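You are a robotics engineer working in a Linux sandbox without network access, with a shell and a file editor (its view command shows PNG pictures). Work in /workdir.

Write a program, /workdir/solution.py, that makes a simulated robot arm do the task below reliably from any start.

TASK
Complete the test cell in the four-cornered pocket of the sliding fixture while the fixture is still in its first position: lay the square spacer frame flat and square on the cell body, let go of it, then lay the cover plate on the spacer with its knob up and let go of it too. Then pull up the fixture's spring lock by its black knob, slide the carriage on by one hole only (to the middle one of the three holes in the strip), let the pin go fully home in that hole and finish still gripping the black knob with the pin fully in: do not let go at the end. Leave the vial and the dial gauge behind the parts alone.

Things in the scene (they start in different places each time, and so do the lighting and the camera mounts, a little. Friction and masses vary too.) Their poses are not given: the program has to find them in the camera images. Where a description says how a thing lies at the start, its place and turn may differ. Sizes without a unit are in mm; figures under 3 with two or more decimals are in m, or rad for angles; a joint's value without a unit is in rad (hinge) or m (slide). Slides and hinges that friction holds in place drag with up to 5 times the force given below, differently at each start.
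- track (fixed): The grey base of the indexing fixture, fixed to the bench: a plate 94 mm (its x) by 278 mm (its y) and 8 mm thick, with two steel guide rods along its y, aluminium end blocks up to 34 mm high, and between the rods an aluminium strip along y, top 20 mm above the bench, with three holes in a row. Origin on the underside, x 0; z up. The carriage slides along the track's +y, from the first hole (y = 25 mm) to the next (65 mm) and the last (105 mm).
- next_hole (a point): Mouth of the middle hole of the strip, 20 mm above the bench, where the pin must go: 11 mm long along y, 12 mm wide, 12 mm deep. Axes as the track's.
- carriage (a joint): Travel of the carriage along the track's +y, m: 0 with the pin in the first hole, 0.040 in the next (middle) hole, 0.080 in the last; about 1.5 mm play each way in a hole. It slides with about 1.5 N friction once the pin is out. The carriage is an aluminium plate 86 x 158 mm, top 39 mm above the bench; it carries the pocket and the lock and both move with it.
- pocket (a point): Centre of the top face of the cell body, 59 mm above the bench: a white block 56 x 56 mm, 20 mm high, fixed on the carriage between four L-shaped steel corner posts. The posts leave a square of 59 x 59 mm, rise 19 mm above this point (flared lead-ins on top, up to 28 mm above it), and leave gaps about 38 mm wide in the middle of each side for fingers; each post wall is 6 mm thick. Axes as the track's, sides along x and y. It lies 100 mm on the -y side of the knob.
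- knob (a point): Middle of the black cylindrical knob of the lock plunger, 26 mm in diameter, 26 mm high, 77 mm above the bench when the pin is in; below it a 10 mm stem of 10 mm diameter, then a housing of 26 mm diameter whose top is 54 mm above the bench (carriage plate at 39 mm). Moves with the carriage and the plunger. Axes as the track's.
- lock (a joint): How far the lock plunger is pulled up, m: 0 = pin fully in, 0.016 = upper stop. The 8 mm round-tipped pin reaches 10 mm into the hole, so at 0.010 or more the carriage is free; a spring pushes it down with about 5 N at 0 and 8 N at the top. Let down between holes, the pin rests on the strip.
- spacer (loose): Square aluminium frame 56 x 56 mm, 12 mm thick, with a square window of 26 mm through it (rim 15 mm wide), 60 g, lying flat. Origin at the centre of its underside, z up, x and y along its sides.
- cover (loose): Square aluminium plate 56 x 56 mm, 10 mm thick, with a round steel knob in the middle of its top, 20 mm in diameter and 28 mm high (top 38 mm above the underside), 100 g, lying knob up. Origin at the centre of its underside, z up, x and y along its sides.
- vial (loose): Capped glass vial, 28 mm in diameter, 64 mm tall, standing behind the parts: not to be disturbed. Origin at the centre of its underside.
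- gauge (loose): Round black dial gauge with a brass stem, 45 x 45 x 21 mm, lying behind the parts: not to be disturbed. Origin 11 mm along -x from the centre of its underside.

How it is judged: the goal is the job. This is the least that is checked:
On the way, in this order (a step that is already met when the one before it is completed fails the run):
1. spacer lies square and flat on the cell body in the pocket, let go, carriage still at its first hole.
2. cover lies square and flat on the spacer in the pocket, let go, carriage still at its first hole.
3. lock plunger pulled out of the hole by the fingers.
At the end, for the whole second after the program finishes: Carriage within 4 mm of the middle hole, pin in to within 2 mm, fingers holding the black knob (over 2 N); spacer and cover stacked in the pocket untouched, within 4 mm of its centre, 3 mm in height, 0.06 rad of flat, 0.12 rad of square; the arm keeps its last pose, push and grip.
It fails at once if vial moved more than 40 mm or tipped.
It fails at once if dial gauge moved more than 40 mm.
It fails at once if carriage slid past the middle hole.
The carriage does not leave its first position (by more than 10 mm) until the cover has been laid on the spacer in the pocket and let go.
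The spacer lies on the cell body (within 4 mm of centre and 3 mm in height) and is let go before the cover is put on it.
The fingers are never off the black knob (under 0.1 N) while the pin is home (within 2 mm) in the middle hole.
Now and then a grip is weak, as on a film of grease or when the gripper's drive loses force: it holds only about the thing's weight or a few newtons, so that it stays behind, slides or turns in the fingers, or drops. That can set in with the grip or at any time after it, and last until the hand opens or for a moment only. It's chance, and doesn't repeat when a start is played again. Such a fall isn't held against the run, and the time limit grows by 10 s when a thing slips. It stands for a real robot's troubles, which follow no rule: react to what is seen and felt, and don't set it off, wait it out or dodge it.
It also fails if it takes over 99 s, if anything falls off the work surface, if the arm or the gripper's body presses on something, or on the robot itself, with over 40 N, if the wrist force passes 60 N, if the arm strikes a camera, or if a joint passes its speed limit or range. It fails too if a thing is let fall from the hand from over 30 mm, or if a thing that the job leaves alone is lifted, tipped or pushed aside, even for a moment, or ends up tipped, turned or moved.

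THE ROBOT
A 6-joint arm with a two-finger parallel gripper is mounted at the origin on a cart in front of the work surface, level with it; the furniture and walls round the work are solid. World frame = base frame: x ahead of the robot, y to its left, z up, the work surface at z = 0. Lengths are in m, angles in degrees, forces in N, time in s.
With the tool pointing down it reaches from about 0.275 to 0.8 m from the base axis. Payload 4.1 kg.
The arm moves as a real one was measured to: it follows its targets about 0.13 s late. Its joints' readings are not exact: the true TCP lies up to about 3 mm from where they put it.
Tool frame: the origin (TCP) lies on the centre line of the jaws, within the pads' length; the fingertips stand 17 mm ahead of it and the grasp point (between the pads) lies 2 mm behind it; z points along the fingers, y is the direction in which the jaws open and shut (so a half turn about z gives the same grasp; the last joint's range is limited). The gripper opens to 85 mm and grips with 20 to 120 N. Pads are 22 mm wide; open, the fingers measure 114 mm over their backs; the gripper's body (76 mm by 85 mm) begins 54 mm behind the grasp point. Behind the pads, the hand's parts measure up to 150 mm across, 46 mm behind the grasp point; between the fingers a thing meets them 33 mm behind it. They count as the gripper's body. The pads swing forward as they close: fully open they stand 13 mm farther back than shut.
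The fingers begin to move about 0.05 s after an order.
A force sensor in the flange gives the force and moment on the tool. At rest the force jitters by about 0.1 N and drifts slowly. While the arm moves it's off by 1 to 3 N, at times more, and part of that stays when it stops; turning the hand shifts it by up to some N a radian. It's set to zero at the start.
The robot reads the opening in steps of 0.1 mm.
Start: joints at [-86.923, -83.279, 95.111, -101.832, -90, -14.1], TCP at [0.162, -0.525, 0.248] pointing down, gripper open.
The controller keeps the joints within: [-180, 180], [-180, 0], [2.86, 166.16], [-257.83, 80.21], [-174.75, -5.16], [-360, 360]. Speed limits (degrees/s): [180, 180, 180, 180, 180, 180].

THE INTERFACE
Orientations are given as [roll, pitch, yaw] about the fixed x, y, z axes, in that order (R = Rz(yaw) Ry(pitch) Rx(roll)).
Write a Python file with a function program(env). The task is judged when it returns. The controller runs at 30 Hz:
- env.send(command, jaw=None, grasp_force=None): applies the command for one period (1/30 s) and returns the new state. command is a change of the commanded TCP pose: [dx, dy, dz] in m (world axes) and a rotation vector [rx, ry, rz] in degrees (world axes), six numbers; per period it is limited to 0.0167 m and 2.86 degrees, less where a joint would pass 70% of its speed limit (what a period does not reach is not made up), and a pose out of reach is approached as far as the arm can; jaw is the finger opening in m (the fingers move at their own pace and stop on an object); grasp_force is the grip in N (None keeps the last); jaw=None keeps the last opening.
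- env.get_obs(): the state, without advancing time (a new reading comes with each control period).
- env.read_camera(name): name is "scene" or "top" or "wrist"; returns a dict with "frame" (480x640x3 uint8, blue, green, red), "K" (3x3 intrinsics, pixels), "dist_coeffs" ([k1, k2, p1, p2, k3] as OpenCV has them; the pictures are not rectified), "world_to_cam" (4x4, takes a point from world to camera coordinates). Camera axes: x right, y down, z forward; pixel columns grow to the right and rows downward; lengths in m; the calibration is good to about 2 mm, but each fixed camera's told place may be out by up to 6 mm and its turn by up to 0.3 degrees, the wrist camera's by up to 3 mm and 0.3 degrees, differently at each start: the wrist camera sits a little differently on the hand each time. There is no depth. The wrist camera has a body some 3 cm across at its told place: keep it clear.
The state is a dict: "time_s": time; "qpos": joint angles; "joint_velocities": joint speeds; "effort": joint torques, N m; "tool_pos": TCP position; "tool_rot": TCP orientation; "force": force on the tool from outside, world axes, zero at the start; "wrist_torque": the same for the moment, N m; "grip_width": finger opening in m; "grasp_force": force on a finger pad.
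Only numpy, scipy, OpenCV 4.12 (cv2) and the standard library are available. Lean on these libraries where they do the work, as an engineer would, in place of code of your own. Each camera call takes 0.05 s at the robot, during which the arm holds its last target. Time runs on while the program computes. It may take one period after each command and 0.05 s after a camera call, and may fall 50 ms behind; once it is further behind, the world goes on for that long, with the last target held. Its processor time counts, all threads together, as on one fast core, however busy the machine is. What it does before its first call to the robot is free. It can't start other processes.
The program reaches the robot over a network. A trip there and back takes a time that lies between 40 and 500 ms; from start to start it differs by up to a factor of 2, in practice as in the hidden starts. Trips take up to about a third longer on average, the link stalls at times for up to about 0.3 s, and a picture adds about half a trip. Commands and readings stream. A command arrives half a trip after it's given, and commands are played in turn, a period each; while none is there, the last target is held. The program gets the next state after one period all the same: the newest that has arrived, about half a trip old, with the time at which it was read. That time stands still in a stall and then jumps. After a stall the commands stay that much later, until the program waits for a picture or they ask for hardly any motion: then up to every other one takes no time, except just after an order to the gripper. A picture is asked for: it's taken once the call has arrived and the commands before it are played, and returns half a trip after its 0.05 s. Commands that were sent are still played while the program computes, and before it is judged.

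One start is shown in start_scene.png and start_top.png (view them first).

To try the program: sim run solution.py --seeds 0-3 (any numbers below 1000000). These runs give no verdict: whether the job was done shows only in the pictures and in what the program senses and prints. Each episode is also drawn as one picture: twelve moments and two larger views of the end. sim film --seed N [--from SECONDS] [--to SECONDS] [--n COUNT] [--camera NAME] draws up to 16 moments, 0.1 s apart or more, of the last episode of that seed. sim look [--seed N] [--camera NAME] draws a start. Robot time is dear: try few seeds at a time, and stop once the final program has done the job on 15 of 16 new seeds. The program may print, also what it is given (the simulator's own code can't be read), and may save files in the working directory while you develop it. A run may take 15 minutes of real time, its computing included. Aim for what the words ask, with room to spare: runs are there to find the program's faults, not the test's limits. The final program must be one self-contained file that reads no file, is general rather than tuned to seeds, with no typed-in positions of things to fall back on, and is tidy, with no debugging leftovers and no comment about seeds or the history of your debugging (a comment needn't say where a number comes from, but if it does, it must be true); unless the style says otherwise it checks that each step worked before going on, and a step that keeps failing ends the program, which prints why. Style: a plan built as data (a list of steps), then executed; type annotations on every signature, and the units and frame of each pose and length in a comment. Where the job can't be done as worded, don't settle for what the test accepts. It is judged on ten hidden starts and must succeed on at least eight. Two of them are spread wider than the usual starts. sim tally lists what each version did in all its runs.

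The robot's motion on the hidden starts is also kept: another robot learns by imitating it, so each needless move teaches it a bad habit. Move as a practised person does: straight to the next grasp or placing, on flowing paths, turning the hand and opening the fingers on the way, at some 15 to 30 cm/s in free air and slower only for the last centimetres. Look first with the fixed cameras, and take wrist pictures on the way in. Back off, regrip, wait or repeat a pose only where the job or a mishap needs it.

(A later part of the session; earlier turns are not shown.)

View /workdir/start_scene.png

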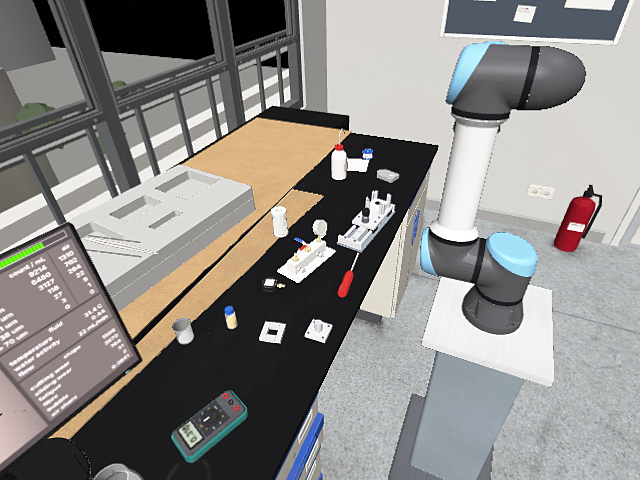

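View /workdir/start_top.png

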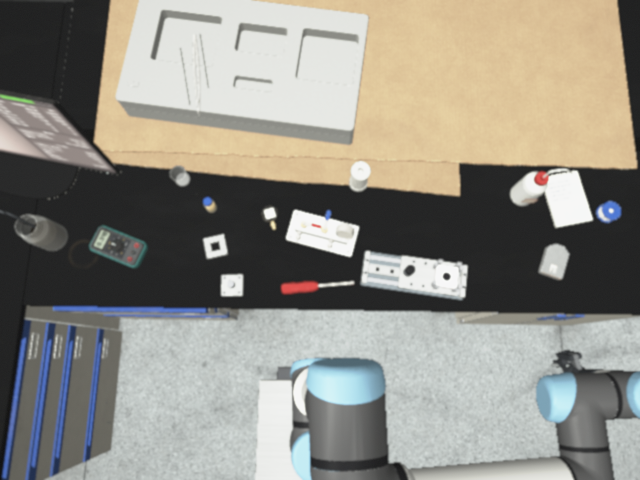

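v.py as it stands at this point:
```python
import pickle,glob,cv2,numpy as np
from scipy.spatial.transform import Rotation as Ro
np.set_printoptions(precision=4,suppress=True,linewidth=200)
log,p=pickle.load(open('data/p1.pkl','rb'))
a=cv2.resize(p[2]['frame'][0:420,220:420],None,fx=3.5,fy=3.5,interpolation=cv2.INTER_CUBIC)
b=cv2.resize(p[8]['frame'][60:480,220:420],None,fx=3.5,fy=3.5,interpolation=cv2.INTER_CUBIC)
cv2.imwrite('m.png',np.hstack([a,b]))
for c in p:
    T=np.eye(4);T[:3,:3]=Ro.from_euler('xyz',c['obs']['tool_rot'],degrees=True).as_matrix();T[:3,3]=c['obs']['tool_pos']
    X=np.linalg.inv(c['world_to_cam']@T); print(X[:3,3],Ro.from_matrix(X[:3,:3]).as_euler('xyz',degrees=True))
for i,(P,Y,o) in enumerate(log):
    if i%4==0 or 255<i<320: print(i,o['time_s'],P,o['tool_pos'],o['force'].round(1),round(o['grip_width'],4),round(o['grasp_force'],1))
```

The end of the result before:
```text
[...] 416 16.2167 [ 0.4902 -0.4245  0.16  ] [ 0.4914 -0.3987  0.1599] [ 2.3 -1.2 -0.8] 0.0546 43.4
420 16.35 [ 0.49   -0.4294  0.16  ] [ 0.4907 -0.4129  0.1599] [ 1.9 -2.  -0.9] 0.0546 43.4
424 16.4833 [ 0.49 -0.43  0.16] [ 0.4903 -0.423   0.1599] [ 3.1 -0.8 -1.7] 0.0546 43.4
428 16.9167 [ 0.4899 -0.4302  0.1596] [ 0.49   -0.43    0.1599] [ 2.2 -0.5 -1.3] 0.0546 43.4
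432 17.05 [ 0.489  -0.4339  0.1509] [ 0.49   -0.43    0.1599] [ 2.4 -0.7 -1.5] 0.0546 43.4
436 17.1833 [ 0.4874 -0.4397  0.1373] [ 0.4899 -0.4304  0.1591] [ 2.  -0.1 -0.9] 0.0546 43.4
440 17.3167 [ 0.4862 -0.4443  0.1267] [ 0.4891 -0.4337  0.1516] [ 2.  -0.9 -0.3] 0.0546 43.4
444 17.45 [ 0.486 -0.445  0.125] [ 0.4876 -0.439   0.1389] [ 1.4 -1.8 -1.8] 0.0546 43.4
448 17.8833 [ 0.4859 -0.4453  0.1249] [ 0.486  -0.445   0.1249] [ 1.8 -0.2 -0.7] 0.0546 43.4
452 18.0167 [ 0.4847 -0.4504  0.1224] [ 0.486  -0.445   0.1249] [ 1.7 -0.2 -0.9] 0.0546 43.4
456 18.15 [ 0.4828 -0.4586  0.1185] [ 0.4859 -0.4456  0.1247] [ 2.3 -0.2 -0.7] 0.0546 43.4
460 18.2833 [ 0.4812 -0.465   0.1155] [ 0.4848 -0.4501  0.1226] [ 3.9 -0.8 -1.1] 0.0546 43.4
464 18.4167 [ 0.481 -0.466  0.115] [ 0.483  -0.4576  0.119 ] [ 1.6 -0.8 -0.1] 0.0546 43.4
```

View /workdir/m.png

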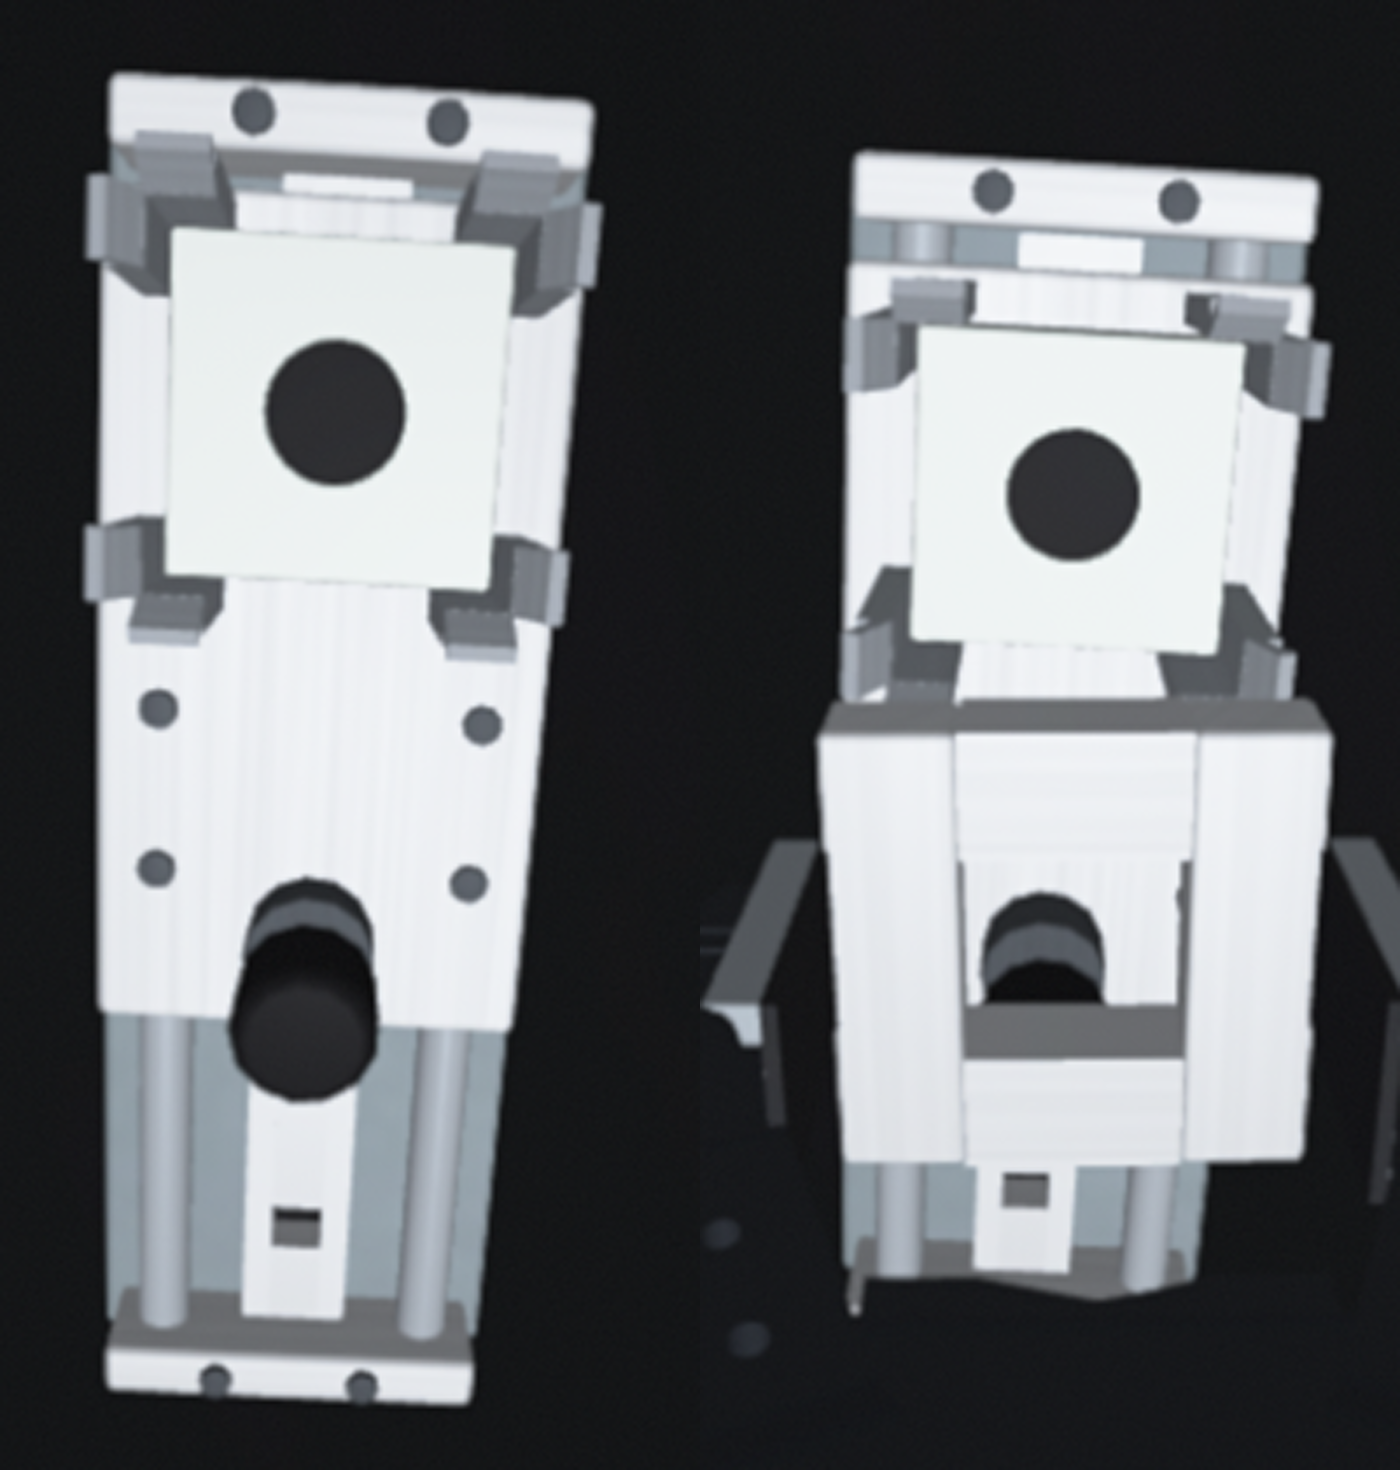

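```bash
cd /workdir; cat > v.py <<'E'
import pickle,glob,cv2,numpy as np
from scipy.optimize import least_squares
np.set_printoptions(precision=2,suppress=True,linewidth=200)
log,p=pickle.load(open('data/p1.pkl','rb'))
def proj(c,P):
    W=c['world_to_cam'];return cv2.projectPoints(np.array(P,float).reshape(-1,3),cv2.Rodrigues(W[:3,:3])[0],W[:3,3],c['K'],c['dist_coeffs'])[0].reshape(-1,2)
def bp(c,uv,z):
    T=np.linalg.inv(c['world_to_cam']); r=T[:3,:3]@np.append(cv2.undistortPoints(np.array([[uv]],float),c['K'],c['dist_coeffs']).ravel(),1); return T[:3,3]+r*(z-T[2,3])/r[2]
def blobs(c):
    g=cv2.cvtColor(c['frame'],cv2.COLOR_BGR2GRAY); g=cv2.resize(g,None,fx=4,fy=4,interpolation=cv2.INTER_CUBIC)
    n,l,s,ce=cv2.connectedComponentsWithStats((g<150).astype('u1'))
    return [((ce[i]+.5)/4-.5,s[i,4]/16) for i in range(n) if 300<s[i,4]<40000 and .7<s[i,4]/s[i,2]/s[i,3]<.85]
for k in (0,1,2,8,9,10):
    print(k)
    for uv,a in blobs(p[k]):
        z=.059 if a>400 else .0395
        print(uv,round(a),1000*bp(p[k],uv,z),1000*bp(p[k],uv,.035))
B={k:blobs(p[k]) for k in (1,2,8)}
c=p[2]
d=[bp(c,uv,.059) for uv,a in B[2] if a>400][0]
S=np.array([bp(c,uv,.0395) for uv,a in B[2] if a<400 and 150<uv[1]<300]);m=S.mean(0)-d;ya=np.arctan2(-m[0],m[1]);print(np.degrees(ya))
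R=np.array([[np.cos(ya),-np.sin(ya)],[np.sin(ya),np.cos(ya)]])
print(1000*(S-d)[:,:2]@R)
out=[]
for k,z in ((2,.039),(2,.034),(1,.034),(2,.059)):
    X,Y=np.meshgrid(np.arange(-55,55,.25),np.arange(-80,240,.25))
    P=np.c_[np.c_[X.ravel(),Y.ravel()]@R.T/1000+d[:2],np.full(X.size,z)]
    uv=proj(p[k],P).reshape(*X.shape,2).astype('f4'); im=cv2.remap(p[k]['frame'],uv,None,cv2.INTER_CUBIC)
    g=im[...,1].astype(float)
    def ed(v,o): 
        q=np.gradient(v);return [(i*.25+o,int(q[i])) for i in range(1,len(q)-1) if abs(q[i])>5 and abs(q[i])>=abs(q[i-1]) and abs(q[i])>abs(q[i+1])]
    print(k,z,'x@y=80',ed(g[160*4],-55),'x@y=0',ed(g[80*4],-55),'\n  y@x=0',ed(g[:,220],-80),'\n  y@x=17',ed(g[:,220+68],-80),'\n  y@x=30',ed(g[:,220+120],-80))
    for y in range(-80,240,20): cv2.putText(im,str(y),(0,(y+80)*4),0,.4,(0,255,0));cv2.line(im,(0,(y+80)*4),(50,(y+80)*4),(0,255,0))
    out.append(im)
cv2.imwrite('m.png',np.hstack(out))
E
python3 v.py
```

View /workdir/m.png

```text
0
[297.96 108.8 ] 66 [ 484.02 -513.15   39.5 ] [ 484.2  -513.45   35.  ]
[340.79 111.75] 66 [ 451.61 -503.75   39.5 ] [ 451.32 -503.91   35.  ]
[315.34 178.31] 728 [ 481.81 -459.23   59.  ] [ 482.68 -456.42   35.  ]
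[275.26 238.04] 52 [ 527.34 -414.44   39.5 ] [ 528.16 -413.29   35.  ]
[347.54 242.36] 50 [ 467.3  -397.29   39.5 ] [ 467.24 -395.89   35.  ]
[274.22 272.87] 49 [ 536.22 -383.48   39.5 ] [ 537.17 -381.87   35.  ]
[344.4 277. ] 48 [ 476.21 -366.31   39.5 ] [ 476.28 -364.45   35.  ]
[307.76 302.25] 1412 [ 510.87 -358.35   59.  ] [ 514.17 -347.1    35.  ]
1
[303.04 105.01] 67 [ 484.2  -513.17   39.5 ] [ 484.32 -513.5    35.  ]
[346.11 107.51] 66 [ 451.75 -503.8    39.5 ] [ 451.39 -503.99   35.  ]
[321.37 174.43] 737 [ 481.91 -459.32   59.  ] [ 482.38 -456.66   35.  ]
[281.1  235.15] 52 [ 527.42 -414.57   39.5 ] [ 528.17 -413.45   35.  ]
[353.74 238.8 ] 52 [ 467.37 -397.42   39.5 ] [ 467.23 -396.05   35.  ]
[280.21 270.25] 50 [ 536.33 -383.6    39.5 ] [ 537.21 -382.02   35.  ]
[350.82 273.7 ] 50 [ 476.24 -366.44   39.5 ] [ 476.24 -364.61   35.  ]
[314.66 299.23] 1418 [ 510.73 -358.49   59.  ] [ 513.6 -347.4   35. ]
2
[291.96  31.26] 131 [ 484.13 -512.64   39.5 ] [ 484.18 -513.76   35.  ]
[347.5   34.51] 127 [ 451.73 -503.3    39.5 ] [ 451.19 -504.25   35.  ]
[315.31 117.41] 1330 [ 481.75 -459.49   59.  ] [ 481.79 -460.33   35.  ]
[264.82 201.97] 95 [ 527.31 -414.72   39.5 ] [ 528.15 -414.05   35.  ]
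[357.32 206.78] 93 [ 467.19 -397.5    39.5 ] [ 466.93 -396.52   35.  ]
[264.18 247.62] 88 [ 536.28 -383.64   39.5 ] [ 537.28 -382.4    35.  ]
[353.46 252.03] 84 [ 476.12 -366.5    39.5 ] [ 476.02 -364.95   35.  ]
[306.98 283.69] 2276 [ 510.93 -358.43   59.  ] [ 514.04 -348.61   35.  ]
8
[303.31 114.07] 107 [ 483.73 -513.25   39.5 ] [ 483.87 -513.47   35.  ]
[356.4  117.14] 107 [ 451.38 -503.93   39.5 ] [ 450.92 -503.98   35.  ]
[326.1 201. ] 1133 [ 481.48 -459.22   59.  ] [ 482.02 -454.8    35.  ]
9
[300.48 140.21] 138 [ 483.42 -513.28   39.5 ] [ 483.66 -513.23   35.  ]
[361.24 143.61] 138 [ 451.06 -503.99   39.5 ] [ 450.61 -503.74   35.  ]
10
[300.28 181.13] 146 [ 483.13 -513.52   39.5 ] [ 483.49 -513.     35.  ]
[362.27 184.49] 145 [ 450.82 -504.24   39.5 ] [ 450.45 -503.51   35.  ]
[270.32 396.03] 91 [ 535.88 -381.9    39.5 ] [ 537.41 -378.43   35.  ]
[365.42 399.37] 99 [ 475.44 -365.25   39.5 ] [ 475.62 -361.41   35.  ]
-16.16633556907645
[[ 31.29  55.68]
 [-31.24  55.48]
 [ 31.26  88.03]
 [-31.3   87.74]]
2 0.039 x@y=80 [(-43.0, 37), (42.75, -28), (43.25, -30)] x@y=0 [(-43.0, 32), (-30.75, -6), (-12.5, -41), (13.0, 34), (30.0, -6), (43.0, -37)] 
  y@x=0 [(-69.25, 9), (-55.75, 33), (-44.25, -18), (-40.75, 24), (-37.75, -11), (-36.75, 9), (-31.25, -5), (-30.25, 5), (-13.25, -37), (12.25, 41), (29.5, -6), (30.5, 8), (88.75, -32), (93.25, 9), (98.75, -12), (138.25, 27), (138.75, 27), (164.75, -25), (167.5, 11), (174.5, 19), (193.0, -16), (203.5, 11), (204.5, 9), (205.25, 6), (215.25, -25)] 
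  y@x=17 [(-68.25, 8), (-55.75, 29), (-54.25, -19), (-46.5, 28), (-44.25, -18), (-39.75, 7), (-37.0, 15), (-31.0, -6), (120.25, -13), (186.75, -7), (187.25, -7), (202.75, 7), (203.75, 11), (204.75, 9), (207.0, -22), (209.25, 8), (215.75, -6), (216.5, -7)] 
  y@x=30 [(-67.75, 9), (-55.75, 39), (-46.5, -15), (-36.0, -9), (-30.75, 28), (30.25, -25), (33.75, 9), (40.5, 15), (43.5, 12), (52.25, -34), (53.5, 7), (59.75, 24), (84.5, -27), (92.0, 24), (119.75, -7), (120.25, -7), (197.0, -9), (197.75, -10), (203.5, 10), (204.5, 11), (205.25, 8), (215.25, -22), (216.25, -16)]
2 0.034 x@y=80 [(-43.75, 34), (44.25, -30)] x@y=0 [(-44.0, 32), (-31.25, -6), (-12.75, -40), (13.5, 33), (30.5, -5), (44.0, -36)] 
  y@x=0 [(-70.75, 9), (-57.0, 30), (-45.25, -17), (-41.75, 23), (-38.75, -10), (-37.5, 8), (-32.0, -5), (-31.0, 5), (-13.75, -37), (12.25, 40), (30.0, -5), (31.0, 7), (90.0, -30), (90.5, -30), (95.25, 8), (100.5, -12), (141.0, 27), (141.5, 26), (167.75, -25), (170.75, 11), (177.75, 19), (196.75, -16), (197.5, -11), (207.5, 11), (208.5, 10), (209.25, 6), (218.75, -20), (219.5, -24)] 
  y@x=17 [(-70.0, 8), (-57.0, 29), (-55.25, -19), (-47.75, 27), (-45.5, -17), (-40.5, 7), (-38.0, 14), (122.25, -13), (190.25, -7), (190.75, -6), (207.5, 11), (208.5, 9), (210.75, -21), (211.25, -20), (213.25, 7), (220.5, -7)] 
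  y@x=30 [(-69.25, 9), (-57.0, 38), (-47.5, -15), (-36.75, -7), (-31.5, 33), (30.75, -31), (34.25, 7), (41.25, 15), (44.25, 11), (53.25, -27), (60.25, 23), (86.25, -25), (93.75, 21), (122.0, -6), (122.5, -5), (201.5, -11), (207.5, 9), (208.5, 10), (209.25, 8), (218.5, -14), (219.5, -22), (220.25, -18)]
1 0.034 x@y=80 [(-43.75, 31), (43.0, -21), (43.75, -27)] x@y=0 [(-44.0, 24), (-43.25, 29), (-12.25, -32), (12.0, 30), (43.75, -25), (44.25, -28)] 
  y@x=0 [(-57.5, 26), (-56.75, 26), (-45.25, -16), (-43.75, 19), (-38.0, -9), (-36.75, 6), (-9.75, -34), (16.0, 31), (90.25, -24), (91.0, -28), (96.0, 7), (96.75, 6), (102.0, -8), (102.75, -10), (142.75, 22), (143.75, 16), (168.0, -23), (171.0, 9), (178.0, 14), (179.0, 5), (196.75, -14), (197.5, -14), (206.25, 6), (207.25, 10), (208.25, 10), (219.5, -25)] 
  y@x=17 [(-57.25, 29), (-56.75, 26), (-55.0, -18), (-47.25, 25), (-45.25, -18), (-43.75, 7), (-37.0, 14), (-28.25, -6), (-26.75, 7), (122.75, -9), (190.5, -5), (207.25, 10), (208.25, 10), (210.75, -17), (220.5, -7)] 
  y@x=30 [(-57.25, 25), (-56.75, 27), (-45.75, -16), (-44.25, 6), (-38.0, -7), (-28.75, 12), (20.5, -6), (33.25, -16), (33.75, -15), (48.0, 9), (49.25, 5), (50.25, 8), (54.25, -21), (61.0, 20), (87.0, -22), (93.75, 17), (94.5, 14), (122.75, -5), (200.75, -7), (202.0, -7), (207.0, 7), (208.0, 10), (209.0, 8), (219.0, -19), (220.0, -20)]
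2 0.059 x@y=80 [(-39.5, 38), (-32.25, -30), (-25.75, 29), (25.25, -32), (31.75, 26), (39.5, -31)] x@y=0 [(-39.75, 35), (-28.5, -6), (-27.5, 5), (-11.75, -44), (11.75, 36), (27.25, -6), (39.5, -40)] 
  y@x=0 [(-63.0, 9), (-50.75, 34), (-40.0, -18), (-36.75, 26), (-34.0, -11), (-33.25, 10), (-28.25, -6), (-27.25, 6), (-11.5, -40), (12.0, 44), (27.75, -6), (28.75, 7), (81.75, -33), (82.25, -32), (86.25, 9), (91.25, -13), (127.75, 30), (128.25, 28), (152.0, -27), (154.5, 12), (161.0, 20), (178.0, -17), (187.75, 11), (188.5, 10), (189.5, 6), (198.5, -27)] 
  y@x=17 [(-62.0, 8), (-50.5, 37), (-49.0, -23), (-42.5, 31), (-40.0, -17), (-35.75, 8), (-33.25, 15), (-28.25, -10), (-27.25, 7), (111.0, -14), (172.25, -7), (172.75, -6), (188.0, 11), (188.75, 11), (191.5, -24), (198.75, -8), (199.5, -6)] 
  y@x=30 [(-61.5, 9), (-50.5, 38), (-42.0, -16), (-39.25, -6), (-32.5, -8), (-16.75, 33), (18.5, -29), (31.5, 6), (37.75, 14), (40.5, 13), (48.75, -35), (55.25, 30), (78.5, -30), (85.25, 22), (111.0, -13), (181.5, -5), (187.75, 11), (188.75, 11), (189.5, 8), (197.75, -19), (198.75, -25), (199.5, -16)]
```

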